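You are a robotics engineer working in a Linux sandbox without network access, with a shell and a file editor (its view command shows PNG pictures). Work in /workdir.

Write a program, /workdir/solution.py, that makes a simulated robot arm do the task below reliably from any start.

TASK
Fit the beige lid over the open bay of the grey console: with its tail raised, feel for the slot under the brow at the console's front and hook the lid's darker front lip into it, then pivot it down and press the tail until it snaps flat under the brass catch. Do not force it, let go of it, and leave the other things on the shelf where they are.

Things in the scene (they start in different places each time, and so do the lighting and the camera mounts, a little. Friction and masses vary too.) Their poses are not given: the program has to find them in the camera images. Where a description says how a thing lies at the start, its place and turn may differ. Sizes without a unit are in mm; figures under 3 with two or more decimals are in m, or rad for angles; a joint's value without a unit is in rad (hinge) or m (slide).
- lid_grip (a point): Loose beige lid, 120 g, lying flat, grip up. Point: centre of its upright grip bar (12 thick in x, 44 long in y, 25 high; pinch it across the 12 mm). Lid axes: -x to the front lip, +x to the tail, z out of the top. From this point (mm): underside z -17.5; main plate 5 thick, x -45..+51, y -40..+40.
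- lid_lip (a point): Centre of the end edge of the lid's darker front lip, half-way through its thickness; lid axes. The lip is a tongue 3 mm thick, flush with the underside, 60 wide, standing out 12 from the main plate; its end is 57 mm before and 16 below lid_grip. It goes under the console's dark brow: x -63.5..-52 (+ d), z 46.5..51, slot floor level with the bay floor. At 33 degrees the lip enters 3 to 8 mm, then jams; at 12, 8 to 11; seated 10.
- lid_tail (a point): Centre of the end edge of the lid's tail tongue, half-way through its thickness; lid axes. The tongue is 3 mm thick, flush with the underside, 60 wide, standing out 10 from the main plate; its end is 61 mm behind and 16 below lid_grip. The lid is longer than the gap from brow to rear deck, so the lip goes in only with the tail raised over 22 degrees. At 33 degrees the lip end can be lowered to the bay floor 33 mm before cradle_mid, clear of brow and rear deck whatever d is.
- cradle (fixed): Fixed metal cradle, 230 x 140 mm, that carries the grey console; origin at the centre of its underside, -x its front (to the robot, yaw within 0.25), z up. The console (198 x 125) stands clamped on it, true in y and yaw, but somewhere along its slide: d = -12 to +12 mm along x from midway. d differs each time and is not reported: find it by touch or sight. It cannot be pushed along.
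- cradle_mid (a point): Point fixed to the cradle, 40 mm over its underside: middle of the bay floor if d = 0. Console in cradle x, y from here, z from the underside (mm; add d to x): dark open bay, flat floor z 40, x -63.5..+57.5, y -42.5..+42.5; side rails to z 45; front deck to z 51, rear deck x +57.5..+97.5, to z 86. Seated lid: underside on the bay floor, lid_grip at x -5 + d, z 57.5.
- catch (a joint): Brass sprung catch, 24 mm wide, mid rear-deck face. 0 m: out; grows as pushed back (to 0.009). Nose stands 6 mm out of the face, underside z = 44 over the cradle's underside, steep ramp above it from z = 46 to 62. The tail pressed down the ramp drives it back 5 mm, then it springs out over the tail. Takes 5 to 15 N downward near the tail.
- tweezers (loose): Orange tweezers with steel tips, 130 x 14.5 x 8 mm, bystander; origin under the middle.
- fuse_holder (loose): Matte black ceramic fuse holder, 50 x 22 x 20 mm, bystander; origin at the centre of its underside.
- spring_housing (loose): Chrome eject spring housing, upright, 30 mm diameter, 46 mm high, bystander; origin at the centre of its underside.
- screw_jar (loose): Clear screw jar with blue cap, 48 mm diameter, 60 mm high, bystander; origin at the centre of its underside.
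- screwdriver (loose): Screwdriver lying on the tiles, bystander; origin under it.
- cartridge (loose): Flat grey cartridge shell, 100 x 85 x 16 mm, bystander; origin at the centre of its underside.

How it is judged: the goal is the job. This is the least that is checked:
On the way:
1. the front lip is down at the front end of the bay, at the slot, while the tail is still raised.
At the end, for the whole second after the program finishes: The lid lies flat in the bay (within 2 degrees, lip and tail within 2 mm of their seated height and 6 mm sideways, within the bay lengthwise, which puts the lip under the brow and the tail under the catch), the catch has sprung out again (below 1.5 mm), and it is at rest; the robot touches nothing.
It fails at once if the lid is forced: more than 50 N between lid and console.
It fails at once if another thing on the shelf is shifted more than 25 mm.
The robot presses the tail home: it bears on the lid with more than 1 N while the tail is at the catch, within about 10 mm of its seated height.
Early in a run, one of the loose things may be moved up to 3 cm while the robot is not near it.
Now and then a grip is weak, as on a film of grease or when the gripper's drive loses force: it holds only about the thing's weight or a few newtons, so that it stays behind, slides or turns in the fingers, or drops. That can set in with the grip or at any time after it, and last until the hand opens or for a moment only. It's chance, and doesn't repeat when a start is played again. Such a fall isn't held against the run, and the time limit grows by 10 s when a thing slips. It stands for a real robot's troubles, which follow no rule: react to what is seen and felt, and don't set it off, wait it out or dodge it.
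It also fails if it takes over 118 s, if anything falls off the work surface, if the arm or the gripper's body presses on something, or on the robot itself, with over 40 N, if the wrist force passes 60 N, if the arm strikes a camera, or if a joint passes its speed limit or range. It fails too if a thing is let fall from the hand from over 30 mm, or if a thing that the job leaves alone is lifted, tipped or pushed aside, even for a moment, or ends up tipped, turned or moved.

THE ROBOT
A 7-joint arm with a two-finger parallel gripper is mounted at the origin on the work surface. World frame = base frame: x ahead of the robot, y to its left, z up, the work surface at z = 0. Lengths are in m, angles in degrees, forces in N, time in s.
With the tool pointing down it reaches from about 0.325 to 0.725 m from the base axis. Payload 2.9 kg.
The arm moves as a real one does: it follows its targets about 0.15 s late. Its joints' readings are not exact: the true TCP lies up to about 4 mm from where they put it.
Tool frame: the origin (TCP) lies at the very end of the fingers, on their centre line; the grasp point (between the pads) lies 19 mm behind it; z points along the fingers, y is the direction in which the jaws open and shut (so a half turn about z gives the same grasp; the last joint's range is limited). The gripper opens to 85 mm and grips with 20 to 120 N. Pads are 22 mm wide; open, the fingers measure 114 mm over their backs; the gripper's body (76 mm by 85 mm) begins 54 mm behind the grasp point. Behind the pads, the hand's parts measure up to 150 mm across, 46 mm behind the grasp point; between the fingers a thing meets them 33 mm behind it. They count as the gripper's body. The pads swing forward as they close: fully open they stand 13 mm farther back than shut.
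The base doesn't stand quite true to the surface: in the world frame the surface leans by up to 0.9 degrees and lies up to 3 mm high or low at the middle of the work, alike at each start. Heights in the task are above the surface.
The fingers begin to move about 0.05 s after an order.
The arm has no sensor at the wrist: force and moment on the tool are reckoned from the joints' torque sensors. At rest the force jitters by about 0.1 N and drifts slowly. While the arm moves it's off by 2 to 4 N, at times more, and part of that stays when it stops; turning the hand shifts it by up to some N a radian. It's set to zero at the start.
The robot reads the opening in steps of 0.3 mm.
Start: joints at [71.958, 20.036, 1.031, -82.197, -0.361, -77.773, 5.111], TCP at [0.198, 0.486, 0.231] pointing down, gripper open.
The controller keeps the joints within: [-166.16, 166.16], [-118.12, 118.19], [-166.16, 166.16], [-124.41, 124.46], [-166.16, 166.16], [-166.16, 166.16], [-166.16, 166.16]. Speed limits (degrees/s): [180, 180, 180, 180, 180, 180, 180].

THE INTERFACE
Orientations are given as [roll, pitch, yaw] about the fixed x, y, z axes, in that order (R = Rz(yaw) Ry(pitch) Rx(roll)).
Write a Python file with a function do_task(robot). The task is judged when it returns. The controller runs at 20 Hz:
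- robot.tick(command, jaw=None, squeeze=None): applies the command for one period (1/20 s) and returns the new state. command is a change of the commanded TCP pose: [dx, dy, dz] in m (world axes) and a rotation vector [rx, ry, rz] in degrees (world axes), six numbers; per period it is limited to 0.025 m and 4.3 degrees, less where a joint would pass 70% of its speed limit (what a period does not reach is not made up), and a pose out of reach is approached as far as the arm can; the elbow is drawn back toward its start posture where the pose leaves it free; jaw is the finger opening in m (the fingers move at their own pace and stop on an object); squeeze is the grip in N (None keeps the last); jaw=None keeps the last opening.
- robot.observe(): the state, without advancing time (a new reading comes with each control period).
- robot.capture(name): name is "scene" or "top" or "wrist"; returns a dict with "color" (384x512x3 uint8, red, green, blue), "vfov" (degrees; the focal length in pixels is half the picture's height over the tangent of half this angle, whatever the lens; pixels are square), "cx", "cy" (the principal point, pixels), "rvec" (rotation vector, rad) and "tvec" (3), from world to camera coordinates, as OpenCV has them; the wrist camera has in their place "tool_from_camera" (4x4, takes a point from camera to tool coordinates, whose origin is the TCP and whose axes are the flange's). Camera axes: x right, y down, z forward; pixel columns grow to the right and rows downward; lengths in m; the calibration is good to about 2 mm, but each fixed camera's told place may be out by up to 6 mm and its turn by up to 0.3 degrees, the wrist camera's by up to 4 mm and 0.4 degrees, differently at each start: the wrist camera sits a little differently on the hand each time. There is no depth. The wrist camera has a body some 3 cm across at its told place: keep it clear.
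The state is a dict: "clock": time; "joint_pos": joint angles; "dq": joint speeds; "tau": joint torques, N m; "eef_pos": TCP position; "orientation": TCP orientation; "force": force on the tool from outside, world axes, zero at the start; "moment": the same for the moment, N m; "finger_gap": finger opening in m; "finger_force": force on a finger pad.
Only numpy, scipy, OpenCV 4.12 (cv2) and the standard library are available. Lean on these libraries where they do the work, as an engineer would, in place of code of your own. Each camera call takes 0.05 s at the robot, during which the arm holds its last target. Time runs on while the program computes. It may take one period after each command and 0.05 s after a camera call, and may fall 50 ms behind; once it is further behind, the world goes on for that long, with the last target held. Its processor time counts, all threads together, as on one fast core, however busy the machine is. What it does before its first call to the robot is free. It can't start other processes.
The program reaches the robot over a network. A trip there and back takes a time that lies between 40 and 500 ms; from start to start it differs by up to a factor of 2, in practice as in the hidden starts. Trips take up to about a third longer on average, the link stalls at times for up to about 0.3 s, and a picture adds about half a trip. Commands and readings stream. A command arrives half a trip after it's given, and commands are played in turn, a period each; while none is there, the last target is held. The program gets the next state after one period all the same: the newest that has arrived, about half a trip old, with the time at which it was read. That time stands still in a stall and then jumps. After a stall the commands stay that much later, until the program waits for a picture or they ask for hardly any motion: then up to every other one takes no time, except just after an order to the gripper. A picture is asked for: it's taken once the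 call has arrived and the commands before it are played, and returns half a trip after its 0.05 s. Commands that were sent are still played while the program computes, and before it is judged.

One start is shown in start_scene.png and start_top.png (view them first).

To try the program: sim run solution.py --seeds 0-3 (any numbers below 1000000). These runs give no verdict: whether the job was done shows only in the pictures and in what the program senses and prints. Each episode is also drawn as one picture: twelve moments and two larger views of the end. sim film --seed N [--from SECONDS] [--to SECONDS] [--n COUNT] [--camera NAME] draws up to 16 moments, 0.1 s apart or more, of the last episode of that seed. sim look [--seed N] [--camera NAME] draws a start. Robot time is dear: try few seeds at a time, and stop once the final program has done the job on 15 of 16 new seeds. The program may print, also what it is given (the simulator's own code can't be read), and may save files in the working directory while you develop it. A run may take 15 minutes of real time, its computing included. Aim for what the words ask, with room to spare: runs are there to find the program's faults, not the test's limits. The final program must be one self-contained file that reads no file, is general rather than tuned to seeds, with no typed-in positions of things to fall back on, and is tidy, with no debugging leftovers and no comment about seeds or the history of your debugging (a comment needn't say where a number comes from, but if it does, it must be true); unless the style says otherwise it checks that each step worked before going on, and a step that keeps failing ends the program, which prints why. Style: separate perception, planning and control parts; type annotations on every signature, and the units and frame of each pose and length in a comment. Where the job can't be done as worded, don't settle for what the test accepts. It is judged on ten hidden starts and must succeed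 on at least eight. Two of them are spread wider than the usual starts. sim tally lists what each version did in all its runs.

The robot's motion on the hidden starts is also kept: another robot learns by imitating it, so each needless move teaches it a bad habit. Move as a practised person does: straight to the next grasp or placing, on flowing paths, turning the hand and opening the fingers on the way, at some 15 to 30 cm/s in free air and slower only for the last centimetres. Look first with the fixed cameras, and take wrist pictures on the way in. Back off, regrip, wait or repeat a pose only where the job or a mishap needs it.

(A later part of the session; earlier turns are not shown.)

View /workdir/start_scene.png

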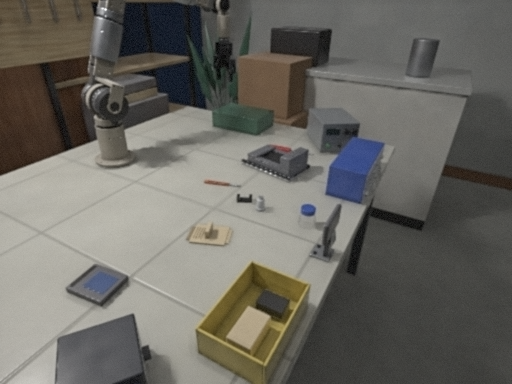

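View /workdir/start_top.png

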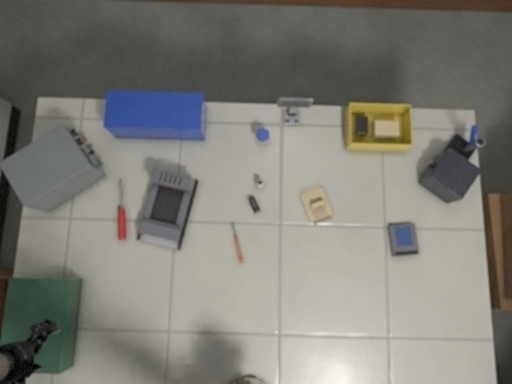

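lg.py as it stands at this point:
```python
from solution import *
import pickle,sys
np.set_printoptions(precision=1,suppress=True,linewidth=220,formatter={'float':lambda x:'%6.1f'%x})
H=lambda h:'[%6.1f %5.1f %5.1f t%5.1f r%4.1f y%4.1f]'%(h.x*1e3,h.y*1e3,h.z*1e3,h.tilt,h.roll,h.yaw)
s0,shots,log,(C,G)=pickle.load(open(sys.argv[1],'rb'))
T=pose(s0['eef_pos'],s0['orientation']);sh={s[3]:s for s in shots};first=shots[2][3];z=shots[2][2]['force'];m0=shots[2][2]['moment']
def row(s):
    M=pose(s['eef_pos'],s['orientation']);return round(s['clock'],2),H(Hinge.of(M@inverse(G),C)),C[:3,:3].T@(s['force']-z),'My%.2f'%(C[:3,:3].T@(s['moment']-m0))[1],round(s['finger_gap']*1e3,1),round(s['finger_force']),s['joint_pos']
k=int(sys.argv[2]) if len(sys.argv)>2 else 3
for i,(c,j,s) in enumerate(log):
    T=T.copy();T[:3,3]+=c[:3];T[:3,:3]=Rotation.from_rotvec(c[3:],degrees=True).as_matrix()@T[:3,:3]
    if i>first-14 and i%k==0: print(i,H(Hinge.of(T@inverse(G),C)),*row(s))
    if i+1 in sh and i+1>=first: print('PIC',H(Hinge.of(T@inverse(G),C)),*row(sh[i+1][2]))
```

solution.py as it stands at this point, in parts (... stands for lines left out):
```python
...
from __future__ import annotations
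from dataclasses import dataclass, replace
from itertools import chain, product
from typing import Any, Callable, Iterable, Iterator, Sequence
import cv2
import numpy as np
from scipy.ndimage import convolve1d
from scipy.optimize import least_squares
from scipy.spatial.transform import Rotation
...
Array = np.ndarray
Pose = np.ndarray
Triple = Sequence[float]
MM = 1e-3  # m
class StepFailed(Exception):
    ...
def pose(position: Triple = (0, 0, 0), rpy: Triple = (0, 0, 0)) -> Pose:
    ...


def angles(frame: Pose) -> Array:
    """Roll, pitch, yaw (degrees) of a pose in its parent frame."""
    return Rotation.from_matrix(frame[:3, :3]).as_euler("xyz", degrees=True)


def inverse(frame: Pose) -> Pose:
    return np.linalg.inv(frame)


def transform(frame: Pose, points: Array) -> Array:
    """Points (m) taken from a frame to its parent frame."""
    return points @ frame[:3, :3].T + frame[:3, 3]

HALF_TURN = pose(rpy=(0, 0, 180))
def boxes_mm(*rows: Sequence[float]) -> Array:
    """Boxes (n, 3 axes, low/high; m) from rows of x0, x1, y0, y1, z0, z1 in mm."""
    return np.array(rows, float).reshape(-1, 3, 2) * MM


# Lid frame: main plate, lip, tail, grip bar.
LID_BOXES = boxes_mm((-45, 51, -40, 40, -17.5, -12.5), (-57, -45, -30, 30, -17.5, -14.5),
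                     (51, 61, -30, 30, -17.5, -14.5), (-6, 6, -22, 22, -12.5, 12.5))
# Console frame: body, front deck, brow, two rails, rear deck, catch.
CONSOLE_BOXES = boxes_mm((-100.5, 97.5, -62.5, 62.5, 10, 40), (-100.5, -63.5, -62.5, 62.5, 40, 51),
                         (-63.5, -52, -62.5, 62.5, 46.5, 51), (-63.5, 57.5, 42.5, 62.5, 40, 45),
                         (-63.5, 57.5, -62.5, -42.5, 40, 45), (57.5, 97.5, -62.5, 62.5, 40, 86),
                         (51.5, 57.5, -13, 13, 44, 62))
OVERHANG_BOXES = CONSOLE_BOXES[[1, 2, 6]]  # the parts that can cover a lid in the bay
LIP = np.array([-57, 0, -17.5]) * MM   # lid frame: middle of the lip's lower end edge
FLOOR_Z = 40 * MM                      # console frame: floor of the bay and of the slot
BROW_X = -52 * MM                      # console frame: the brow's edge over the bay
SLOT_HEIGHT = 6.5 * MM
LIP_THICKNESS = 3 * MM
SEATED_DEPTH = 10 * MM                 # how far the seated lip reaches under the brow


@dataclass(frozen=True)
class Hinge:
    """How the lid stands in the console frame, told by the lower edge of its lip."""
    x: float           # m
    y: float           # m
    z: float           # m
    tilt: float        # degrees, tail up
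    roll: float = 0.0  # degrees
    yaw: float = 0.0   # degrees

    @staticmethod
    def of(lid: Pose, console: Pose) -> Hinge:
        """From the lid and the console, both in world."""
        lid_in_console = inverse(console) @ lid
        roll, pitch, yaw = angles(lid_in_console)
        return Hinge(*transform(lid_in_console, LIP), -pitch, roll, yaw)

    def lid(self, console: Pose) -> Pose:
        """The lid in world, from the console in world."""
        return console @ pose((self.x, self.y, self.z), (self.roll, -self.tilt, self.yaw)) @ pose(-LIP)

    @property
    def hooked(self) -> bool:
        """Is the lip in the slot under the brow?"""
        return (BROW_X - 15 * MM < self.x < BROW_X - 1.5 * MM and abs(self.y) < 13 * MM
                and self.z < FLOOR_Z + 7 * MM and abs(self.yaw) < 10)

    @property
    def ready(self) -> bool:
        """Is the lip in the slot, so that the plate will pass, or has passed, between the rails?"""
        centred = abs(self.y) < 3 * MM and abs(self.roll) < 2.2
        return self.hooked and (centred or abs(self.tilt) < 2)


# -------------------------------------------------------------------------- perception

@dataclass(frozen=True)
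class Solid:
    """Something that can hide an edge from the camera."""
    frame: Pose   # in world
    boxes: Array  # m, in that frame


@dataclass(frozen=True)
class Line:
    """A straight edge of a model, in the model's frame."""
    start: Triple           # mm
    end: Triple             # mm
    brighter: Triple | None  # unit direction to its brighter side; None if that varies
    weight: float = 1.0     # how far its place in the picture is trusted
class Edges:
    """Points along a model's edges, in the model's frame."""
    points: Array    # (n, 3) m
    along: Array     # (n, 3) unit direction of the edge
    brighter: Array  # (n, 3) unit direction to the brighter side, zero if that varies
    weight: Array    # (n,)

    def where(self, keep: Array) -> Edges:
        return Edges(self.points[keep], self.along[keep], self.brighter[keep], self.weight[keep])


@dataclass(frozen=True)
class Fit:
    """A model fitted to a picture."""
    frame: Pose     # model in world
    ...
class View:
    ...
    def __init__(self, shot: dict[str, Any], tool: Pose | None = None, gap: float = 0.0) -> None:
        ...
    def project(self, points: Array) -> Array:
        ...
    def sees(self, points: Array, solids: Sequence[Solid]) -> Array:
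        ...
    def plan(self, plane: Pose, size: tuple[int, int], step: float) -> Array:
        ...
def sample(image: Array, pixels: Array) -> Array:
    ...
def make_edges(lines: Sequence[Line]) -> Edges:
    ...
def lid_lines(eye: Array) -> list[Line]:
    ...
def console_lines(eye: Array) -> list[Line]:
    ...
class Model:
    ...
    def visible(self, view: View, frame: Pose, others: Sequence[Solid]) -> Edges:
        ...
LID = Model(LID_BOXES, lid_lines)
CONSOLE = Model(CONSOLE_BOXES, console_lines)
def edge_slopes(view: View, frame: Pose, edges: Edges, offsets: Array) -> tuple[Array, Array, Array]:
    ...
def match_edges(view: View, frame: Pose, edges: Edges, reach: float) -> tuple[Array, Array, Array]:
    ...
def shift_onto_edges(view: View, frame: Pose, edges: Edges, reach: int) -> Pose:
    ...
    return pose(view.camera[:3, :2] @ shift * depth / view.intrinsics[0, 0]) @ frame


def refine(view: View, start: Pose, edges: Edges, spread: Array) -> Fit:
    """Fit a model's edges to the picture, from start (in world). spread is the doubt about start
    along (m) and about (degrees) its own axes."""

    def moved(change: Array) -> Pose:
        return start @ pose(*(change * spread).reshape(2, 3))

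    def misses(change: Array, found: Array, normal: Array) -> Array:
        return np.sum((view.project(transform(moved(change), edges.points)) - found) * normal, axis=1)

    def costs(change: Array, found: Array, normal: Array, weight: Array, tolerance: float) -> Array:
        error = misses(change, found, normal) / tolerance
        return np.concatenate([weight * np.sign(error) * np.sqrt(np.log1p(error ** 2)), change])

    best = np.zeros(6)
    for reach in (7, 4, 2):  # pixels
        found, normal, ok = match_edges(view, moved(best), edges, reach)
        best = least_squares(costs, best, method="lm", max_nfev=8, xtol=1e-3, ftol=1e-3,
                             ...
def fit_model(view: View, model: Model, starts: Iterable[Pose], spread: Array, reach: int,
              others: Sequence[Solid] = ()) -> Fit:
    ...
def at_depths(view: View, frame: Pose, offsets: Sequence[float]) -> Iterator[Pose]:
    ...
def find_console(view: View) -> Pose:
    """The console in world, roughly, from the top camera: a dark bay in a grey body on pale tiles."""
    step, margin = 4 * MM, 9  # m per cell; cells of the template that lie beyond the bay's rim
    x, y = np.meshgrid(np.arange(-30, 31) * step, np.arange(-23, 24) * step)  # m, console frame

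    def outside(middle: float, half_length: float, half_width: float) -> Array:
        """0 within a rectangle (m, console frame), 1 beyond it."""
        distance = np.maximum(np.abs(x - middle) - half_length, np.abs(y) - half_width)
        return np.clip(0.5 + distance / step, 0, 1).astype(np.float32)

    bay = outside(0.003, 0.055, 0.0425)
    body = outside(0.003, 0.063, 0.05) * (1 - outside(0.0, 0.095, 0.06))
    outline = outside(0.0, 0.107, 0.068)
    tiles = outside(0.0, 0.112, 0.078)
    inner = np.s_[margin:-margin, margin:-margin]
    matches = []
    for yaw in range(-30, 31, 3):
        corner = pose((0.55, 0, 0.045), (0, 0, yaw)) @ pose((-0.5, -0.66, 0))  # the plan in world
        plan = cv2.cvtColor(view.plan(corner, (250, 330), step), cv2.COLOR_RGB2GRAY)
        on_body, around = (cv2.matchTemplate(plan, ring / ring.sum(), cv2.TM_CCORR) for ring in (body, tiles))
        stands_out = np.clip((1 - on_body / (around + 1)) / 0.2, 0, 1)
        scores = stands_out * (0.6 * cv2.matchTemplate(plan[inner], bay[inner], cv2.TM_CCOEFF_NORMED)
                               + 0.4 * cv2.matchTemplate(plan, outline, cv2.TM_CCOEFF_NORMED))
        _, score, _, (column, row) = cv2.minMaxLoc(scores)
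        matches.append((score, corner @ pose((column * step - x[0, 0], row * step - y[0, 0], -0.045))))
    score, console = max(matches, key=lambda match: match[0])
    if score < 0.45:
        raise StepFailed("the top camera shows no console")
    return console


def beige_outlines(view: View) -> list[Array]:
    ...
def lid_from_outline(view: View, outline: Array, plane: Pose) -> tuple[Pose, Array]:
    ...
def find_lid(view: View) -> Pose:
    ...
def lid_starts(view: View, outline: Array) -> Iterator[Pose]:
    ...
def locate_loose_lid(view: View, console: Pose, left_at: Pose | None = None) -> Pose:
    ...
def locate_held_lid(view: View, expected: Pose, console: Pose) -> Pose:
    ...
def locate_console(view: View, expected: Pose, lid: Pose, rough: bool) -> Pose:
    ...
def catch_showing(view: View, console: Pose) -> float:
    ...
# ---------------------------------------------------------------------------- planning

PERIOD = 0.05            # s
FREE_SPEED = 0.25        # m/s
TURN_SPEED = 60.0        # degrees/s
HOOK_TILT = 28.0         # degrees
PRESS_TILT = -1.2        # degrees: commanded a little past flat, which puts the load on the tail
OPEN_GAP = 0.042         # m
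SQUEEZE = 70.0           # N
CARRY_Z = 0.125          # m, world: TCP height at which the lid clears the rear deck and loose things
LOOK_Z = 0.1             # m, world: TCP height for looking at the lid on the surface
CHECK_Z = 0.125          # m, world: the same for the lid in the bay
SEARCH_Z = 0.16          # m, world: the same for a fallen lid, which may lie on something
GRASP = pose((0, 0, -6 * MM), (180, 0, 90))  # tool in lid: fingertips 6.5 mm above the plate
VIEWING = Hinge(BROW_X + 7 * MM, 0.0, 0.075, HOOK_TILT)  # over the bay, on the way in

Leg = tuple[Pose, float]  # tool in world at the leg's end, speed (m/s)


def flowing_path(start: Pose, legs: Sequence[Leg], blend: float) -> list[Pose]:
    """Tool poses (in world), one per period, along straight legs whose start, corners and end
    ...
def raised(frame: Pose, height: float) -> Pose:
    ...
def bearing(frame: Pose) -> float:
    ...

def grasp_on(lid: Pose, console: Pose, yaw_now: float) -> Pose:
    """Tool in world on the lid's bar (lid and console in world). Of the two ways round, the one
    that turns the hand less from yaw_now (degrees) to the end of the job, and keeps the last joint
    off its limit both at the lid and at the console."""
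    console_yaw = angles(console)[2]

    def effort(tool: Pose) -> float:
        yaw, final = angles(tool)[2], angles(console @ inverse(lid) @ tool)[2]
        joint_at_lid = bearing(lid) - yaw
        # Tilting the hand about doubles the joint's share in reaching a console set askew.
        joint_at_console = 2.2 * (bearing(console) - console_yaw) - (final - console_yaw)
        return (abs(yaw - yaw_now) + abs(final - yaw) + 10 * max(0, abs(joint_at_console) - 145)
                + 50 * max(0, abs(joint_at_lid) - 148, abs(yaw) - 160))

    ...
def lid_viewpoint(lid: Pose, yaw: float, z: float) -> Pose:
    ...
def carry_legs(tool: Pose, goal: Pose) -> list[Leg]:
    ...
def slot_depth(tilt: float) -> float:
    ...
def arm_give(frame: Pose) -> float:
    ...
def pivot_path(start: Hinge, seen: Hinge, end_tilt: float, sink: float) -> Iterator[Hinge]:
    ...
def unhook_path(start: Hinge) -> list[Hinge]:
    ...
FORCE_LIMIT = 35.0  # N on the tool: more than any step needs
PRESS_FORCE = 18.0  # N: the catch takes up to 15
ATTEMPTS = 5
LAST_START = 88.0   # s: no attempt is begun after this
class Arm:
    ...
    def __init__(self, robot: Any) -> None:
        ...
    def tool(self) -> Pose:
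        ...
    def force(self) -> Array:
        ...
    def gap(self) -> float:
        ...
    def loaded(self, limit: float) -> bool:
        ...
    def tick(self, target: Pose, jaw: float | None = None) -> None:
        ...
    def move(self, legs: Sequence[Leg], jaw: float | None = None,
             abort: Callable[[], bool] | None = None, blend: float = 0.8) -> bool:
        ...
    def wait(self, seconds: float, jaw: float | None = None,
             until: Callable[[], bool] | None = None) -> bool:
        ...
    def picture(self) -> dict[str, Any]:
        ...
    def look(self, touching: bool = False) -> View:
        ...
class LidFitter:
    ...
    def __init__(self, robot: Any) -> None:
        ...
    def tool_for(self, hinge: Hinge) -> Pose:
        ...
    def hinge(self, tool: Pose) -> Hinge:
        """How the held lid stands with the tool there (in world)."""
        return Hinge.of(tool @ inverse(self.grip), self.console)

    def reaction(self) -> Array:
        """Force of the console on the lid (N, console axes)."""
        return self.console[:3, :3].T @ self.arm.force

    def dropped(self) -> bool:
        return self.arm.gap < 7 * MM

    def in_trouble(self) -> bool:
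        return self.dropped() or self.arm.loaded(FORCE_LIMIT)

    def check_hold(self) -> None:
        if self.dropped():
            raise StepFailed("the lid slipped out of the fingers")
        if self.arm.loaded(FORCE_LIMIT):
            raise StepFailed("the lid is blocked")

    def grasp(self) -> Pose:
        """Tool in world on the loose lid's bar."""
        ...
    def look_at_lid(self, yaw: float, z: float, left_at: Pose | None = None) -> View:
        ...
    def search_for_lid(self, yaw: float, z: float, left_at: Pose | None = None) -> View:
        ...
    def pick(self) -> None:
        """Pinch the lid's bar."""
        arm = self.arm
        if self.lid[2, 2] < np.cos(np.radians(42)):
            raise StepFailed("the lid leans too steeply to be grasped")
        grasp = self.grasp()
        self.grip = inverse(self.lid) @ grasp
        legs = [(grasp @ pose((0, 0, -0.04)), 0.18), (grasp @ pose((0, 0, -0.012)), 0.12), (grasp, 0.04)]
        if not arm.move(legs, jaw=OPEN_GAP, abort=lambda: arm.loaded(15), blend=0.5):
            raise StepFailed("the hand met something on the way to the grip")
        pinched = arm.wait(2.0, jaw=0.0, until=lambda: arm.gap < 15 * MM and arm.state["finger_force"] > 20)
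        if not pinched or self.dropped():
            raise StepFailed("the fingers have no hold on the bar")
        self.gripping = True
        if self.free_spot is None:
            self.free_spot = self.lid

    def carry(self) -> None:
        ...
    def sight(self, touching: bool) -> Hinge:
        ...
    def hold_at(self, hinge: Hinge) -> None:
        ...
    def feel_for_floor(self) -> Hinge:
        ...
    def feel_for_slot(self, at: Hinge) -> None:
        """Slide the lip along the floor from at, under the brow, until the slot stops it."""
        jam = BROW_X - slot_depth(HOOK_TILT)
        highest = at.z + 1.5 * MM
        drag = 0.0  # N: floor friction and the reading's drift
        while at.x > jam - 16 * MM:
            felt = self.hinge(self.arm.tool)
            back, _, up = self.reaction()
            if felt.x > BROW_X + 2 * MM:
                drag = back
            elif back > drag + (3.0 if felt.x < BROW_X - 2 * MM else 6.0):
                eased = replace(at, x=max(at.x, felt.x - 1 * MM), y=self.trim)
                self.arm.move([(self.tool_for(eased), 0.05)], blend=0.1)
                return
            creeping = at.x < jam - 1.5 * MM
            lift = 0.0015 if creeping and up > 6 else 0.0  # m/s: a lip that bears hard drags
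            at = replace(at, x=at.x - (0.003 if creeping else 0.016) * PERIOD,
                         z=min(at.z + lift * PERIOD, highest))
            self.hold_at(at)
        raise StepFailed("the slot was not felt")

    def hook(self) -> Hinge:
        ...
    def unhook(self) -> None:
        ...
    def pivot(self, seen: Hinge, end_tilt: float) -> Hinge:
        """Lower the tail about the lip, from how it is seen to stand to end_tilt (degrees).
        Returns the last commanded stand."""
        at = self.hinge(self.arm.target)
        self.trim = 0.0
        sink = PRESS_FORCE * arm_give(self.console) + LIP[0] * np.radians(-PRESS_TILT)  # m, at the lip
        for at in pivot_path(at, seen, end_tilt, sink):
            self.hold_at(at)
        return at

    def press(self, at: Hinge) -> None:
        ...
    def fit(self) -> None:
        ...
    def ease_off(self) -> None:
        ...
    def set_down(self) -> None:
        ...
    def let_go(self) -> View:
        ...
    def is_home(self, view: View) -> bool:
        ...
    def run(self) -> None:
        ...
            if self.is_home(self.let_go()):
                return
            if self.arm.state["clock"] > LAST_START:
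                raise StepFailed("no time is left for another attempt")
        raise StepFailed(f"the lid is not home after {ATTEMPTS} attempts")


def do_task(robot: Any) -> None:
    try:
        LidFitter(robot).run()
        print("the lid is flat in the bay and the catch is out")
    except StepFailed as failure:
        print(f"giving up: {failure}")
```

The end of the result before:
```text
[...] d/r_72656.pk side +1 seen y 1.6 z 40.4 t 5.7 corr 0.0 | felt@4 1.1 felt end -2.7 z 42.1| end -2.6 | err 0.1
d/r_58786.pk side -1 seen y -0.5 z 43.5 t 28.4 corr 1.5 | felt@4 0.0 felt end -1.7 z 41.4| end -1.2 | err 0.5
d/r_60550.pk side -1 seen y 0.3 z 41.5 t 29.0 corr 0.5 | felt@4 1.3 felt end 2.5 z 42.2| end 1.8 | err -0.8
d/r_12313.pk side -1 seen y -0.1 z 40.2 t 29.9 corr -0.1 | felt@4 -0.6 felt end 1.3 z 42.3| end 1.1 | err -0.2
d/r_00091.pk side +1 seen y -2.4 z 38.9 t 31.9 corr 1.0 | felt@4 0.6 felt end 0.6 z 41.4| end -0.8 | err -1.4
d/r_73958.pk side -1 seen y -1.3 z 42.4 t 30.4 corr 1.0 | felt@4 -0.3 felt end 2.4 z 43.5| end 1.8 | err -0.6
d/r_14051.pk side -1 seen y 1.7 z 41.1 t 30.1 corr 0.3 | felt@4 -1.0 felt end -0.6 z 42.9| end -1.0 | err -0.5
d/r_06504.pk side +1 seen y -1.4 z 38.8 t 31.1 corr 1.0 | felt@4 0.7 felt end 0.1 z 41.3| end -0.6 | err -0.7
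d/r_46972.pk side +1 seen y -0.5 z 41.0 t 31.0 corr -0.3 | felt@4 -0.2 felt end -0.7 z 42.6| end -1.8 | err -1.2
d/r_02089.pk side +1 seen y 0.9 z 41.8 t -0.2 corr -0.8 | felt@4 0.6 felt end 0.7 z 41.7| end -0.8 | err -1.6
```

```bash
cd /workdir && cat > ray3.py <<'E'
from solution import *
import pickle,sys
for f in sys.argv[1:]:
    try: s0,shots,log,(C,G)=pickle.load(open(f,'rb'))
    except Exception as e: continue
    n,c,s,i=shots[-1];n2,c2,s2,i2=shots[-2]
    if s2['finger_gap']>.02: continue
    T=pose(s0['eef_pos'],s0['orientation']);cm=[];me=[]
    for k,(c,j,s) in enumerate(log):
        T=T.copy();T[:3,3]+=c[:3];T[:3,:3]=Rotation.from_rotvec(c[3:],degrees=True).as_matrix()@T[:3,:3]
        if i2-1<=k<i and s['finger_gap']<.013:
            cm.append(Hinge.of(T@inverse(G),C));me.append(Hinge.of(pose(s['eef_pos'],s['orientation'])@inverse(G),C))
    o=lambda t:(min(me,key=lambda h:abs(h.tilt-t)).y-min(cm,key=lambda h:abs(h.tilt-t)).y)*1e3
    print(f,'hook cmd %.1f off %.1f'%(cm[0].y*1e3,(me[1].y-cm[0].y)*1e3),' '.join('%.1f'%o(t) for t in (20,12,8,5)))
E
python3 ray3.py $(ls -t d/r_*.pk | head -16)
```

```text
d/r_27869.pk hook cmd 2.9 off -3.2 -1.4 -1.4 -1.6 -1.7
d/r_02746.pk hook cmd 0.6 off 0.7 1.5 -0.0 -0.3 -0.4
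d/r_64478.pk hook cmd 1.1 off -1.6 0.6 1.0 1.3 1.5
d/r_21293.pk hook cmd 0.9 off -1.0 -1.4 -1.9 -0.9 -1.0
d/r_66931.pk hook cmd -0.2 off -1.0 0.2 -1.6 -1.6 -2.2
d/r_72656.pk hook cmd 2.9 off -1.4 -1.3 -1.3 -1.3 -0.6
d/r_58786.pk hook cmd 1.6 off -2.1 -0.5 -2.1 -0.9 -0.7
d/r_60550.pk hook cmd 1.2 off -0.9 -2.1 -2.8 -1.7 -0.4
d/r_12313.pk hook cmd 1.5 off -1.6 -1.3 -1.4 -1.5 -1.6
d/r_00091.pk hook cmd 1.4 off -3.7 -1.4 -1.4 -1.4 -1.2
d/r_73958.pk hook cmd -0.2 off -1.1 -2.6 -3.1 -3.4 -3.1
d/r_14051.pk hook cmd 2.1 off -0.4 0.9 0.4 0.2 0.2
d/r_06504.pk hook cmd -0.1 off -1.3 0.6 -0.1 -0.1 0.2
d/r_46972.pk hook cmd -0.3 off -0.2 -0.5 -0.4 -0.4 -0.3
d/r_02089.pk hook cmd 1.6 off -0.8 0.3 0.3 0.3 0.3
```

```bash
cd /workdir && cp solution.py v_before_tidy.txt && python3 - <<'E'
s=open('solution.py').read()
def rep(a,b):
    global s
    assert s.count(a)==1,(a,s.count(a))
    s=s.replace(a,b)
rep('''def inverse(frame: Pose) -> Pose:
''','''def inverse(frame: Pose) -> Pose:
    """From "a in b", "b in a"."""
''')
rep('''LIP = np.array([-57, 0, -17.5]) * MM   # lid frame: middle of the lip's lower end edge
FLOOR_Z = 40 * MM                      # console frame: floor of the bay and of the slot
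BROW_X = -52 * MM                      # console frame: the brow's edge over the bay
SLOT_HEIGHT = 6.5 * MM
LIP_THICKNESS = 3 * MM
SEATED_DEPTH = 10 * MM                 # how far the seated lip reaches under the brow
''','''LIP = np.array([-57, 0, -17.5]) * MM   # m, lid frame: middle of the lip's lower end edge
LIP_THICKNESS = 3 * MM                 # m, lid z
FLOOR_Z = 40 * MM                      # m, console frame: floor of the bay and of the slot
BROW_X = -52 * MM                      # m, console frame: the brow's edge over the bay
SLOT_HEIGHT = 6.5 * MM                 # m, console z: from the floor to the brow's underside
SEATED_DEPTH = 10 * MM                 # m, console x: how far the seated lip reaches under the brow
''')
rep('''    start: Triple           # mm
    end: Triple             # mm
    brighter: Triple | None  # unit direction to its brighter side; None if that varies
    weight: float = 1.0     # how far''','''    start: Triple            # mm
    end: Triple              # mm
    brighter: Triple | None  # unit direction to its brighter side; None if that varies
    weight: float = 1.0      # how far''')
rep('''    def where(self, keep: Array) -> Edges:
''','''    def where(self, keep: Array) -> Edges:
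        """The points that a mask keeps."""
''')
rep('''        corner = pose((0.55, 0, 0.045), (0, 0, yaw)) @ pose((-0.5, -0.66, 0))  # the plan in world
''','''        # In world: the corner of a plan of the whole work surface, at the height of the bay's rim.
        corner = pose((0.55, 0, 0.045), (0, 0, yaw)) @ pose((-0.5, -0.66, 0))
''')
rep('''    def moved(change: Array) -> Pose:
''','''    def moved(change: Array) -> Pose:
        """The model in world after a change, given in units of the spread."""
''')
rep('''    def misses(change: Array, found: Array, normal: Array) -> Array:
''','''    def misses(change: Array, found: Array, normal: Array) -> Array:
        """How far (pixels) each edge point then lies from the edge found for it."""
''')
rep('''tolerance: float) -> Array:
''','''tolerance: float) -> Array:
        """Residuals in which misses beyond the tolerance (pixels) count for little."""
''')
rep('''    def effort(tool: Pose) -> float:
''','''    def effort(tool: Pose) -> float:
        """Degrees of turning for a grasp (tool in world), plus penalties near the limit."""
''')
rep("OPEN_GAP = 0.042         # m\n","OPEN_GAP = 0.042         # m, between the pads\n")
rep("VIEWING = Hinge(BROW_X + 7 * MM, 0.0, 0.075, HOOK_TILT)  # over the bay, on the way in","VIEWING = Hinge(BROW_X + 7 * MM, 0.0, 0.075, HOOK_TILT)  # console frame: over the bay, on the way in")
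rep('''    def dropped(self) -> bool:
''','''    def dropped(self) -> bool:
        """Have the fingers shut on nothing?"""
''')
rep('''    def in_trouble(self) -> bool:
''','''    def in_trouble(self) -> bool:
        """Is the lid lost or blocked?"""
''')
rep('''    def check_hold(self) -> None:
''','''    def check_hold(self) -> None:
        """Fail the step if the lid is lost or blocked."""
''')
rep('''        jam = BROW_X - slot_depth(HOOK_TILT)
        highest = at.z + 1.5 * MM
''','''        jam = BROW_X - slot_depth(HOOK_TILT)  # m, console x: where the lip should stop
        floor = at.z                          # m, console z
''')
rep("eased = replace(at, x=max(at.x, felt.x - 1 * MM), y=self.trim)","eased = replace(at, x=max(at.x, felt.x - 1 * MM), y=self.trim, z=floor)")
rep("z=min(at.z + lift * PERIOD, highest))","z=min(at.z + lift * PERIOD, floor + 1.5 * MM))")
rep('''        at = self.hinge(self.arm.target)
        self.trim = 0.0
''','''        self.trim /= 2  # the sideways drag is less once the lip has stopped sliding
        at = self.hinge(self.arm.target)
        at = replace(at, y=at.y - self.trim)
''')
rep('''        self.gripping = True
''','''        self.gripping, self.trim = True, 0.0
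''')
rep('''def do_task(robot: Any) -> None:
''','''def do_task(robot: Any) -> None:
    """Do the job, or say why it could not be done."""
''')
open('solution.py','w').write(s)
E
python3 -m pyflakes solution.py 2>&1 | head; awk 'length>112' solution.py; cat solution.py rec.txt > dev.py; sim run dev.py --seeds 107,106 2>&1 | cut -c1-220
```

```text
seed 107: ran (26.26 s, 0.37 s of it while the program computed)
  peaks (forces smoothed over 0.04 s; joint_speed as a share of its limit): {'wrist_N': 23.86, 'joint_speed': 0.21}
  printed:
    13.5 seen [ -48.8  -6.8  78.6 t 26.4 r 0.9 y-0.4] cmd [ -48.4  -6.0  78.6 t 26.3 r 1.1 y-0.5] grip [ 0.1 -1.9 -8. ] [179.4   1.   89.7] con [555.3 173.6  -0.4] [-0.2 -1.1  6.8] F [0. 0. 0.]
    17.7 seen [ -59.0   0.1  42.9 t 29.2 r-0.2 y 1.1] cmd [ -58.7   2.0  42.1 t 28.8 r-0.0 y 0.4] grip [ 0.  -2.7 -8.9] [179.7   1.6  89.7] con [554.  173.8  -0.2] [ 0.3 -0.6  6.7] F [ 15.   -0.6 -14.7]
    21.8 felt [ -64.0  -1.1  43.4 t -1.3 r-0.0 y 0.4] cmd [ -63.7   1.0  39.9 t -1.4 r 0.0 y-0.0] [-2.7 -1.4 18.1]
    24.7 end  [ -63.1  -2.1  42.3 t -1.0 r-0.6 y-0.2] catch 1.00 True
    the lid is flat in the bay and the catch is out
    /workdir/d/r_27869.pk
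seed 106: ran (24.42 s, 0.12 s of it while the program computed)
  peaks (forces smoothed over 0.04 s; joint_speed as a share of its limit): {'wrist_N': 17.48, 'joint_speed': 0.55}
  printed:
    11.5 seen [ -45.0  -0.3  77.5 t 27.1 r 0.1 y 1.5] cmd [ -45.7  -0.6  77.4 t 26.9 r 0.2 y 1.2] grip [ 0.1 -0.9 -7.1] [179.5   0.3  90.1] con [ 638.7 -191.3   -0.5] [ 0.1 -0.6 -1.3] F [0. 0. 0.]
    17.0 seen [ -58.9  -1.0  40.4 t 29.3 r-0.3 y 1.3] cmd [ -59.2   0.7  40.1 t 28.8 r 0.4 y 0.4] grip [ 0.  -1.4 -7.8] [179.8   1.   90. ] con [ 636.7 -190.3   -0.1] [ 0.3 -0.  -1.5] F [11.6 -2.4 -8.9]
    20.2 felt [ -62.4   0.4  41.1 t -0.0 r-0.0 y 0.4] cmd [ -63.7  -0.6  37.3 t -1.3 r 0.0 y-0.0] [-1.6  2.  18.5]
    23.0 end  [ -63.5  -0.5  41.8 t -0.4 r-0.3 y-0.1] catch 1.00 True
    the lid is flat in the bay and the catch is out
    /workdir/d/r_02746.pk
seed 106 drawn, picture: /workdir/pics/film_29_106.png
seed 107 drawn, picture: /workdir/pics/film_29_107.png
2 run
```

```bash
cd /workdir && python3 lg.py d/r_27869.pk 2 | cut -c1-135 | sed -n 22,75p; echo;  python3 lg.py d/r_02746.pk 2 | cut -c1-135 | sed -n 28,80p
```

```text
256 [ -45.9   0.9  41.6 t 28.8 r-0.0 y 0.4] 14.87 [ -43.5   0.3  45.7 t 29.0 r-0.3 y 0.7] [   0.7    1.7    0.0] My0.21 10.5 69 [  36.7
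258 [ -46.5   0.9  41.3 t 28.8 r-0.0 y 0.4] 14.97 [ -44.2   0.1  43.8 t 28.9 r-0.2 y 0.7] [   0.3    1.6    0.2] My0.12 10.5 69 [  37.2
260 [ -47.0   1.0  40.9 t 28.8 r-0.0 y 0.4] 15.07 [ -45.1  -0.3  42.6 t 28.8 r-0.2 y 0.6] [   0.4    1.3   -0.2] My0.16 10.5 69 [  37.5
262 [ -47.3   1.0  40.6 t 28.8 r-0.0 y 0.4] 15.17 [ -45.9  -0.5  42.0 t 28.8 r-0.2 y 0.4] [   0.9    1.4    1.0] My0.10 10.5 69 [  37.8
264 [ -47.3   1.1  40.2 t 28.8 r-0.0 y 0.4] 15.27 [ -46.3  -0.2  41.7 t 28.8 r 0.1 y-0.1] [   1.3    1.1    2.4] My-0.07 10.5 69 [  38.
266 [ -48.2   1.2  42.2 t 28.8 r-0.0 y 0.4] 15.37 [ -46.6  -0.3  41.6 t 28.9 r 0.0 y 0.1] [   1.5    1.1    3.7] My-0.16 10.5 69 [  38.
268 [ -49.8   1.3  42.2 t 28.8 r-0.0 y 0.4] 15.46 [ -46.6  -0.3  41.6 t 28.9 r-0.0 y 0.2] [   1.9    0.9    4.1] My-0.22 10.5 69 [  38.
270 [ -51.4   1.3  42.2 t 28.8 r-0.0 y 0.4] 15.56 [ -46.6  -0.3  41.6 t 29.0 r-0.0 y 0.3] [   2.1    1.1    4.9] My-0.34 10.5 69 [  39.
272 [ -53.0   1.4  42.2 t 28.8 r-0.0 y 0.4] 15.67 [ -46.6  -0.3  41.5 t 29.0 r-0.1 y 0.3] [   2.0    0.9    6.4] My-0.38 10.5 70 [  39.
274 [ -54.6   1.5  42.2 t 28.8 r-0.0 y 0.4] 15.77 [ -46.4  -0.3  41.4 t 29.0 r-0.0 y 0.3] [   1.7    1.2    7.9] My-0.34 10.5 70 [  39.
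276 [ -56.2   1.5  42.1 t 28.8 r-0.0 y 0.4] 15.87 [ -47.0  -0.4  41.5 t 29.0 r-0.0 y 0.3] [   2.1    1.4    5.0] My-0.27 10.5 69 [  40.
278 [ -57.8   1.6  42.1 t 28.8 r-0.0 y 0.4] 15.97 [ -48.0  -0.6  41.7 t 29.0 r-0.1 y 0.3] [   1.5    1.4    3.2] My-0.11 10.5 69 [  40.
280 [ -59.4   1.7  42.1 t 28.8 r-0.0 y 0.4] 16.07 [ -49.2  -0.6  41.9 t 28.9 r-0.2 y 0.4] [   0.8    1.2    0.7] My0.11 10.5 69 [  40.9
282 [ -59.7   1.8  42.1 t 28.8 r-0.0 y 0.4] 16.17 [ -51.0  -0.3  41.8 t 28.9 r-0.2 y 0.4] [   1.5    1.0    2.4] My-0.01 10.5 69 [  41.
284 [ -60.0   1.8  42.1 t 28.8 r-0.0 y 0.4] 16.27 [ -53.0  -0.2  41.7 t 28.8 r-0.3 y 0.5] [   2.3    0.4    5.2] My-0.25 10.5 69 [  42.
286 [ -60.3   1.9  42.1 t 28.8 r-0.0 y 0.4] 16.37 [ -55.3  -0.3  41.6 t 28.8 r-0.3 y 0.5] [   1.3    0.5    4.8] My-0.33 10.5 69 [  42.
288 [ -60.6   2.0  42.1 t 28.8 r-0.0 y 0.4] 16.47 [ -57.2  -0.3  41.7 t 28.8 r-0.3 y 0.5] [   2.2    0.2    2.7] My-0.41 10.5 69 [  42.
290 [ -60.2   2.0  42.1 t 28.8 r-0.0 y 0.4] 16.57 [ -57.9  -0.0  41.9 t 28.9 r-0.3 y 0.8] [   5.6   -0.6   -1.8] My-0.75 10.5 68 [  43.
292 [ -58.7   2.0  42.1 t 28.8 r-0.0 y 0.4] 16.67 [ -58.3   0.0  42.2 t 29.0 r-0.4 y 1.1] [   8.4   -1.0   -5.8] My-1.22 10.5 68 [  43.
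294 [ -58.7   2.0  42.1 t 28.8 r-0.0 y 0.4] 16.75 [ -58.5   0.0  42.4 t 29.1 r-0.4 y 1.1] [  10.8   -1.3   -8.6] My-1.47 10.5 68 [  43.
296 [ -58.7   2.0  42.1 t 28.8 r-0.0 y 0.4] 16.87 [ -58.8   0.0  42.6 t 29.1 r-0.4 y 1.1] [  13.6   -1.3  -12.1] My-1.78 10.5 68 [  44.
298 [ -58.7   2.0  42.1 t 28.8 r-0.0 y 0.4] 16.97 [ -59.1   0.1  42.9 t 29.2 r-0.3 y 1.1] [  16.2   -1.1  -14.3] My-2.06 10.5 68 [  44.
300 [ -58.7   2.0  42.1 t 28.8 r-0.0 y 0.4] 17.07 [ -59.2   0.0  43.0 t 29.2 r-0.3 y 1.1] [  18.0   -0.7  -15.0] My-2.42 10.5 68 [  44.
PIC [ -58.7   2.0  42.1 t 28.8 r-0.0 y 0.4] 17.71 [ -59.0   0.1  42.9 t 29.2 r-0.2 y 1.1] [  15.0   -0.6  -14.7] My-1.87 10.5 68 [  44.
302 [ -58.8   1.6  42.1 t 28.5 r-0.0 y 0.3] 17.87 [ -59.1   0.1  42.9 t 29.2 r-0.2 y 1.1] [  15.0   -0.3  -14.7] My-1.89 10.5 68 [  45.
304 [ -58.9   1.3  42.2 t 27.8 r-0.0 y 0.2] 17.98 [ -59.0   0.1  42.9 t 29.2 r-0.2 y 1.1] [  14.8   -0.5  -14.8] My-1.87 10.5 68 [  45.
306 [ -59.3   0.9  42.2 t 26.8 r-0.0 y 0.1] 18.07 [ -59.0   0.1  42.9 t 29.2 r-0.2 y 1.1] [  15.0   -0.5  -14.9] My-1.86 10.5 68 [  45.
308 [ -59.9   0.5  42.2 t 25.4 r-0.0 y 0.0] 18.18 [ -59.0   0.1  42.9 t 29.2 r-0.2 y 1.1] [  14.8   -0.9  -14.6] My-1.87 10.5 68 [  45.
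310 [ -60.5   0.5  42.2 t 23.9 r-0.0 y 0.0] 18.27 [ -59.0   0.1  42.9 t 29.2 r-0.2 y 1.1] [  14.6   -0.8  -15.1] My-1.84 10.5 68 [  44.
312 [ -61.1   0.5  42.2 t 22.4 r-0.0 y 0.0] 18.38 [ -59.1   0.1  43.1 t 29.0 r-0.2 y 1.0] [  14.8    1.3  -17.8] My-1.77 10.5 68 [  44.
314 [ -61.9   0.5  42.2 t 20.9 r-0.0 y 0.0] 18.47 [ -59.1   0.1  43.0 t 28.6 r-0.2 y 0.9] [  14.2    1.4  -15.1] My-1.79 10.5 68 [  44.
316 [ -62.7   0.5  42.2 t 19.4 r-0.0 y 0.0] 18.57 [ -59.1   0.1  42.6 t 27.6 r-0.2 y 0.8] [  11.9    1.5  -11.4] My-1.66 10.5 69 [  43.
318 [ -63.6   0.5  42.2 t 17.9 r-0.0 y 0.0] 18.67 [ -59.5   0.2  42.2 t 26.5 r 0.0 y 0.2] [  10.1    1.7   -7.9] My-1.68 10.5 69 [  41.
320 [ -63.7   0.5  42.2 t 16.5 r-0.0 y 0.0] 18.77 [ -60.0   0.1  42.3 t 25.0 r 0.0 y 0.1] [  10.2    1.1   -8.3] My-1.73 10.5 69 [  39.
322 [ -63.7   0.5  42.2 t 15.2 r-0.0 y 0.0] 18.88 [ -60.6   0.1  42.7 t 23.6 r 0.1 y 0.1] [  12.0    0.6  -14.2] My-1.90 10.5 68 [  38.
324 [ -63.7   0.5  42.2 t 13.9 r-0.0 y 0.0] 18.98 [ -61.2   0.1  42.8 t 22.2 r 0.1 y 0.1] [  12.7    0.5  -15.6] My-2.06 10.5 68 [  36.
326 [ -63.7   0.5  42.2 t 12.7 r-0.0 y 0.0] 19.07 [ -62.0   0.1  42.8 t 20.7 r 0.1 y 0.1] [  12.8    0.4  -14.8] My-2.04 10.5 69 [  35.
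328 [ -63.7   0.5  42.2 t 11.5 r 0.0 y 0.0] 19.18 [ -62.6   0.1  42.8 t 19.3 r 0.1 y 0.1] [  12.4    0.1  -15.0] My-2.08 10.5 69 [  34.
330 [ -63.7   0.5  42.2 t 10.4 r 0.0 y 0.0] 19.27 [ -62.8   0.2  42.9 t 17.9 r 0.1 y 0.2] [  12.2    0.4  -13.4] My-2.08 10.5 69 [  32.
332 [ -63.7   0.5  42.2 t  9.4 r 0.0 y 0.0] 19.38 [ -62.9   0.1  42.9 t 16.5 r 0.1 y 0.2] [  11.2    0.7  -12.0] My-1.94 10.5 69 [  31.
334 [ -63.7   0.5  42.2 t  8.3 r 0.0 y 0.0] 19.47 [ -63.0   0.1  43.0 t 15.3 r 0.0 y 0.2] [  10.6    0.7  -10.8] My-1.82 10.5 69 [  31.
336 [ -63.7   0.5  42.2 t  7.4 r 0.0 y 0.0] 19.57 [ -63.2   0.1  43.1 t 14.0 r 0.0 y 0.2] [   8.7    1.3   -9.7] My-1.70 10.5 69 [  30.
338 [ -63.7   0.4  42.2 t  6.4 r 0.0 y 0.0] 19.67 [ -63.2   0.1  43.1 t 12.9 r 0.0 y 0.2] [   8.1    1.1   -8.3] My-1.61 10.5 69 [  29.
340 [ -63.7   0.4  42.1 t  5.5 r 0.0 y 0.0] 19.77 [ -63.3   0.2  43.2 t 11.6 r 0.0 y 0.2] [   7.2    1.0   -6.7] My-1.54 10.5 70 [  28.
342 [ -63.7   0.4  42.0 t  4.7 r 0.0 y 0.0] 19.88 [ -63.5   0.2  43.3 t 10.5 r 0.0 y 0.2] [   6.5    0.8   -6.2] My-1.38 10.5 70 [  28.
344 [ -63.7   0.4  41.8 t  3.8 r 0.0 y 0.0] 19.98 [ -63.5   0.2  43.4 t  9.5 r 0.0 y 0.2] [   5.7    1.1   -4.4] My-1.42 10.5 70 [  27.
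346 [ -63.7   0.4  41.6 t  3.0 r 0.0 y 0.0] 20.06 [ -63.6   0.1  43.4 t  8.6 r-0.0 y 0.2] [   5.4    1.2   -3.8] My-1.36 10.5 70 [  27.
348 [ -63.7   0.4  41.5 t  2.2 r 0.0 y 0.0] 20.18 [ -63.7   0.2  43.5 t  7.5 r-0.0 y 0.2] [   5.4    0.9   -2.7] My-1.30 10.5 70 [  26.
350 [ -63.7   0.4  41.3 t  1.4 r 0.0 y 0.0] 20.27 [ -63.7   0.1  43.5 t  6.5 r-0.0 y 0.2] [   5.6    1.2   -1.4] My-1.27 10.5 70 [  25.
352 [ -63.7   0.4  41.2 t  0.6 r 0.0 y 0.0] 20.38 [ -63.7   0.1  43.4 t  5.5 r-0.1 y 0.2] [   5.6    0.8    0.4] My-1.16 10.5 71 [  25.
354 [ -63.7   0.4  41.0 t -0.2 r 0.0 y 0.0] 20.48 [ -63.8  -0.2  43.0 t  4.5 r-0.1 y 0.2] [   4.3    1.1    1.5] My-1.09 10.5 71 [  25.
356 [ -63.7   0.4  40.9 t -1.0 r 0.0 y 0.0] 20.57 [ -63.8  -0.4  42.5 t  3.6 r-0.1 y 0.2] [   3.9    1.0    2.3] My-1.14 10.5 71 [  24.
358 [ -63.7   0.4  40.8 t -1.4 r 0.0 y 0.0] 20.67 [ -63.9  -0.5  42.1 t  2.8 r-0.1 y 0.2] [   4.3    0.8    2.5] My-1.11 10.5 71 [  24.
360 [ -63.7   0.5  40.8 t -1.4 r 0.0 y 0.0] 20.77 [ -63.9  -0.6  41.8 t  1.9 r-0.1 y 0.2] [   4.4    0.0    3.7] My-1.02 10.5 71 [  23.

236 [ -46.6  -0.3  38.8 t 28.8 r 0.4 y 0.4] 13.51 [ -45.3  -1.6  41.4 t 29.0 r 0.2 y 0.5] [   1.2    2.0    0.9] My-0.12 10.2 69 [ -23.
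238 [ -46.6  -0.2  38.5 t 28.8 r 0.4 y 0.4] 13.62 [ -46.2  -1.4  40.8 t 29.0 r 0.2 y 0.5] [  -0.1    2.0    0.7] My-0.01 10.2 69 [ -22.
240 [ -46.6  -0.2  38.1 t 28.8 r 0.4 y 0.4] 13.71 [ -46.5  -1.3  40.2 t 29.0 r 0.2 y 0.5] [  -0.0    1.9    1.0] My-0.04 10.2 69 [ -22.
242 [ -46.6  -0.1  37.8 t 28.8 r 0.4 y 0.4] 13.81 [ -46.7  -0.6  39.7 t 29.0 r 0.6 y-0.1] [  -0.1    2.3    2.4] My-0.12 10.2 69 [ -22.
244 [ -47.4  -0.1  40.2 t 28.8 r 0.4 y 0.4] 13.91 [ -46.6  -0.9  39.6 t 29.0 r 0.4 y 0.1] [  -0.2    2.2    5.0] My-0.23 10.2 70 [ -22.
246 [ -49.0  -0.1  40.2 t 28.8 r 0.4 y 0.4] 14.01 [ -46.5  -0.9  39.4 t 29.0 r 0.3 y 0.2] [  -0.0    2.2    7.2] My-0.39 10.2 70 [ -22.
248 [ -50.6  -0.0  40.2 t 28.8 r 0.4 y 0.4] 14.11 [ -46.4  -1.0  39.2 t 29.1 r 0.3 y 0.3] [   0.2    2.0    9.9] My-0.57 10.2 70 [ -22.
250 [ -52.2   0.0  40.2 t 28.8 r 0.4 y 0.4] 14.21 [ -46.3  -1.0  39.1 t 29.1 r 0.3 y 0.3] [   0.2    2.0   11.4] My-0.66 10.2 71 [ -22.
252 [ -53.8   0.0  40.2 t 28.8 r 0.4 y 0.4] 14.31 [ -46.3  -1.0  39.0 t 29.2 r 0.3 y 0.3] [   0.4    2.0   11.5] My-0.65 10.2 71 [ -22.
254 [ -55.4   0.1  40.1 t 28.8 r 0.4 y 0.4] 14.41 [ -46.3  -1.0  39.1 t 29.2 r 0.3 y 0.3] [   0.1    2.3   11.8] My-0.70 10.2 71 [ -22.
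256 [ -57.0   0.1  40.1 t 28.8 r 0.4 y 0.4] 14.51 [ -46.3  -1.0  39.0 t 29.3 r 0.3 y 0.3] [   0.2    2.7   12.0] My-0.73 10.2 71 [ -21.
258 [ -58.6   0.1  40.1 t 28.8 r 0.4 y 0.4] 14.61 [ -46.5  -1.0  39.3 t 29.3 r 0.3 y 0.3] [   1.4    2.9    9.6] My-0.81 10.2 70 [ -21.
260 [ -58.9   0.2  40.3 t 28.8 r 0.4 y 0.4] 14.71 [ -48.1  -1.2  39.3 t 29.3 r 0.3 y 0.3] [   2.2    2.0    9.9] My-0.95 10.2 70 [ -21.
262 [ -59.2   0.2  40.4 t 28.8 r 0.4 y 0.4] 14.81 [ -49.9  -1.3  39.2 t 29.3 r 0.3 y 0.3] [   2.5    1.3    9.5] My-0.94 10.2 70 [ -21.
264 [ -59.5   0.3  40.5 t 28.8 r 0.4 y 0.4] 14.91 [ -51.4  -1.3  39.2 t 29.3 r 0.3 y 0.3] [   2.7    1.3    9.3] My-0.93 10.2 70 [ -21.
266 [ -59.8   0.3  40.7 t 28.8 r 0.4 y 0.4] 15.01 [ -53.0  -1.3  39.2 t 29.3 r 0.3 y 0.3] [   2.4    1.4    9.1] My-0.95 10.2 70 [ -21.
268 [ -60.1   0.4  40.8 t 28.8 r 0.4 y 0.4] 15.12 [ -54.4  -1.3  39.2 t 29.3 r 0.3 y 0.3] [   2.1    2.1    8.9] My-0.87 10.2 70 [ -21.
270 [ -60.4   0.4  41.0 t 28.8 r 0.4 y 0.4] 15.22 [ -55.0  -1.2  39.2 t 29.3 r 0.3 y 0.3] [   2.5    1.4    8.5] My-0.87 10.2 70 [ -21.
272 [ -60.7   0.5  41.1 t 28.8 r 0.4 y 0.4] 15.32 [ -55.5  -1.2  39.2 t 29.3 r 0.3 y 0.3] [   2.3    1.6    8.0] My-0.85 10.2 70 [ -21.
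274 [ -61.0   0.5  41.3 t 28.8 r 0.4 y 0.4] 15.41 [ -55.8  -1.2  39.2 t 29.3 r 0.3 y 0.3] [   2.1    1.5    7.8] My-0.81 10.2 70 [ -21.
276 [ -61.3   0.6  41.4 t 28.8 r 0.4 y 0.4] 15.51 [ -56.2  -1.2  39.3 t 29.3 r 0.3 y 0.3] [   1.7    1.7    7.4] My-0.72 10.2 70 [ -21.
278 [ -61.6   0.6  41.6 t 28.8 r 0.4 y 0.4] 15.61 [ -56.5  -1.2  39.3 t 29.3 r 0.3 y 0.3] [   2.1    1.3    6.9] My-0.71 10.2 70 [ -21.
280 [ -61.9   0.7  41.6 t 28.8 r 0.4 y 0.4] 15.71 [ -56.9  -1.2  39.3 t 29.2 r 0.3 y 0.3] [   1.8    1.3    6.3] My-0.65 10.2 70 [ -21.
282 [ -62.2   0.7  41.6 t 28.8 r 0.4 y 0.4] 15.82 [ -57.9  -1.1  39.6 t 29.2 r 0.2 y 0.4] [   4.4    0.6    2.5] My-0.97 10.2 69 [ -21.
284 [ -61.8   0.7  41.3 t 28.8 r 0.4 y 0.4] 15.91 [ -58.3  -1.0  39.9 t 29.2 r 0.1 y 0.6] [   7.8   -0.4   -2.1] My-1.40 10.2 68 [ -21.
286 [ -59.4   0.7  40.2 t 28.8 r 0.4 y 0.4] 16.01 [ -58.5  -0.9  40.0 t 29.2 r 0.0 y 0.8] [   9.0   -0.8   -3.3] My-1.56 10.2 68 [ -21.
288 [ -59.2   0.7  40.1 t 28.8 r 0.4 y 0.4] 16.12 [ -58.6  -1.0  40.1 t 29.2 r-0.0 y 0.9] [  10.2   -0.7   -4.1] My-1.74 10.2 68 [ -21.
290 [ -59.2   0.7  40.1 t 28.8 r 0.4 y 0.4] 16.21 [ -58.7  -1.0  40.1 t 29.3 r-0.1 y 1.0] [  11.1   -1.2   -4.5] My-1.89 10.2 68 [ -21.
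292 [ -59.2   0.7  40.1 t 28.8 r 0.4 y 0.4] 16.31 [ -58.7  -1.0  40.2 t 29.3 r-0.1 y 1.1] [  11.8   -1.6   -4.9] My-2.03 10.2 68 [ -20.
294 [ -59.2   0.7  40.1 t 28.8 r 0.4 y 0.4] 16.41 [ -58.8  -1.0  40.2 t 29.3 r-0.2 y 1.2] [  12.2   -2.0   -5.1] My-2.08 10.2 68 [ -20.
PIC [ -59.2   0.7  40.1 t 28.8 r 0.4 y 0.4] 17.0 [ -58.9  -1.0  40.4 t 29.3 r-0.3 y 1.3] [  11.6   -2.4   -8.9] My-1.74 10.2 68 [ -20.5
296 [ -59.2   0.7  40.1 t 28.7 r 0.3 y 0.3] 17.05 [ -58.9  -0.9  40.4 t 29.3 r-0.3 y 1.3] [  11.4   -2.5   -9.1] My-1.74 10.2 68 [ -20.
298 [ -59.1   0.8  40.0 t 28.3 r 0.2 y 0.2] 17.15 [ -59.0  -0.9  40.4 t 29.3 r-0.3 y 1.3] [  11.3   -2.3   -9.0] My-1.73 10.2 68 [ -20.
300 [ -59.2   0.8  39.9 t 27.4 r 0.1 y 0.1] 17.25 [ -59.0  -0.9  40.4 t 29.3 r-0.3 y 1.3] [  11.3   -2.3   -9.2] My-1.74 10.2 68 [ -20.
302 [ -59.5   0.8  39.8 t 26.2 r 0.0 y 0.0] 17.36 [ -59.0  -1.0  40.4 t 29.3 r-0.3 y 1.3] [  11.4   -2.3   -8.2] My-1.79 10.2 68 [ -20.
304 [ -60.1   0.8  39.7 t 24.7 r-0.0 y 0.0] 17.45 [ -58.9  -0.9  40.4 t 29.2 r-0.3 y 1.2] [  11.0   -2.4   -7.6] My-1.72 10.2 68 [ -20.
306 [ -60.7   0.9  39.7 t 23.2 r-0.0 y 0.0] 17.55 [ -58.9  -0.8  40.4 t 28.8 r-0.2 y 0.9] [  10.6   -2.4   -6.4] My-1.73 10.2 68 [ -19.
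308 [ -61.4   0.9  39.7 t 21.7 r-0.0 y 0.0] 17.65 [ -58.8  -0.7  40.4 t 28.1 r-0.3 y 0.9] [   9.7   -2.8   -5.3] My-1.71 10.2 69 [ -19.
310 [ -62.1   1.0  39.7 t 20.2 r-0.0 y 0.0] 17.75 [ -59.0  -0.5  40.4 t 27.0 r-0.3 y 0.8] [   8.7   -2.3   -4.2] My-1.69 10.2 69 [ -18.
312 [ -63.0   1.0  39.7 t 18.7 r-0.0 y 0.0] 17.85 [ -59.3   0.1  40.3 t 25.6 r-0.3 y 0.7] [   8.1   -2.3   -3.2] My-1.63 10.2 69 [ -17.
314 [ -63.7   1.0  39.7 t 17.3 r-0.0 y 0.0] 17.95 [ -59.8   0.7  40.2 t 24.1 r-0.3 y 0.7] [   7.5   -0.9   -1.8] My-1.57 10.2 69 [ -16.
316 [ -63.7   0.9  39.7 t 15.9 r-0.0 y 0.0] 18.06 [ -60.4   1.2  40.2 t 22.6 r-0.2 y 0.7] [   7.0   -0.2   -1.1] My-1.55 10.2 69 [ -16.
318 [ -63.7   0.9  39.7 t 14.6 r-0.0 y 0.0] 18.15 [ -61.0   1.5  40.2 t 21.3 r-0.2 y 0.7] [   6.8    0.6   -0.6] My-1.58 10.2 69 [ -15.
320 [ -63.7   0.8  39.7 t 13.4 r-0.0 y 0.0] 18.26 [ -61.3   1.7  40.4 t 19.8 r-0.1 y 0.6] [   7.0    0.6   -0.6] My-1.71 10.2 69 [ -15.
322 [ -63.7   0.6  39.7 t 12.2 r 0.0 y 0.0] 18.35 [ -61.4   1.9  40.5 t 18.5 r-0.1 y 0.6] [   7.1    1.2   -0.1] My-1.76 10.2 69 [ -15.
324 [ -63.7   0.5  39.7 t 11.0 r 0.0 y 0.0] 18.46 [ -61.6   2.0  40.5 t 17.0 r-0.0 y 0.5] [   7.1    1.8    0.8] My-1.73 10.2 70 [ -14.
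326 [ -63.7   0.4  39.7 t  9.9 r 0.0 y 0.0] 18.55 [ -61.7   2.1  40.6 t 15.8 r-0.0 y 0.5] [   6.5    2.0    2.0] My-1.66 10.2 70 [ -14.
328 [ -63.7   0.3  39.7 t  8.9 r 0.0 y 0.0] 18.65 [ -61.8   2.1  40.7 t 14.5 r 0.0 y 0.5] [   6.2    1.9    2.6] My-1.61 10.2 70 [ -14.
330 [ -63.7   0.2  39.7 t  7.9 r 0.0 y 0.0] 18.75 [ -61.9   2.0  40.7 t 13.3 r 0.0 y 0.4] [   6.7    2.5    2.8] My-1.70 10.2 70 [ -14.
332 [ -63.7   0.0  39.7 t  6.9 r 0.0 y 0.0] 18.85 [ -62.1   1.4  40.6 t 12.1 r 0.0 y 0.4] [   6.7    3.1    2.1] My-1.82 10.2 70 [ -14.
334 [ -63.7  -0.0  39.7 t  6.0 r 0.0 y 0.0] 18.96 [ -62.1   1.1  40.6 t 10.9 r 0.0 y 0.4] [   6.4    2.8    2.6] My-1.80 10.2 70 [ -14.
336 [ -63.7  -0.1  39.4 t  5.1 r 0.0 y 0.0] 19.05 [ -62.2   0.9  40.5 t  9.9 r 0.0 y 0.4] [   6.3    2.0    2.5] My-1.78 10.2 70 [ -14.
338 [ -63.7  -0.2  39.2 t  4.3 r 0.0 y 0.0] 19.15 [ -62.2   0.8  40.5 t  8.9 r 0.0 y 0.3] [   6.7    2.4    2.9] My-1.80 10.2 70 [ -14.
```

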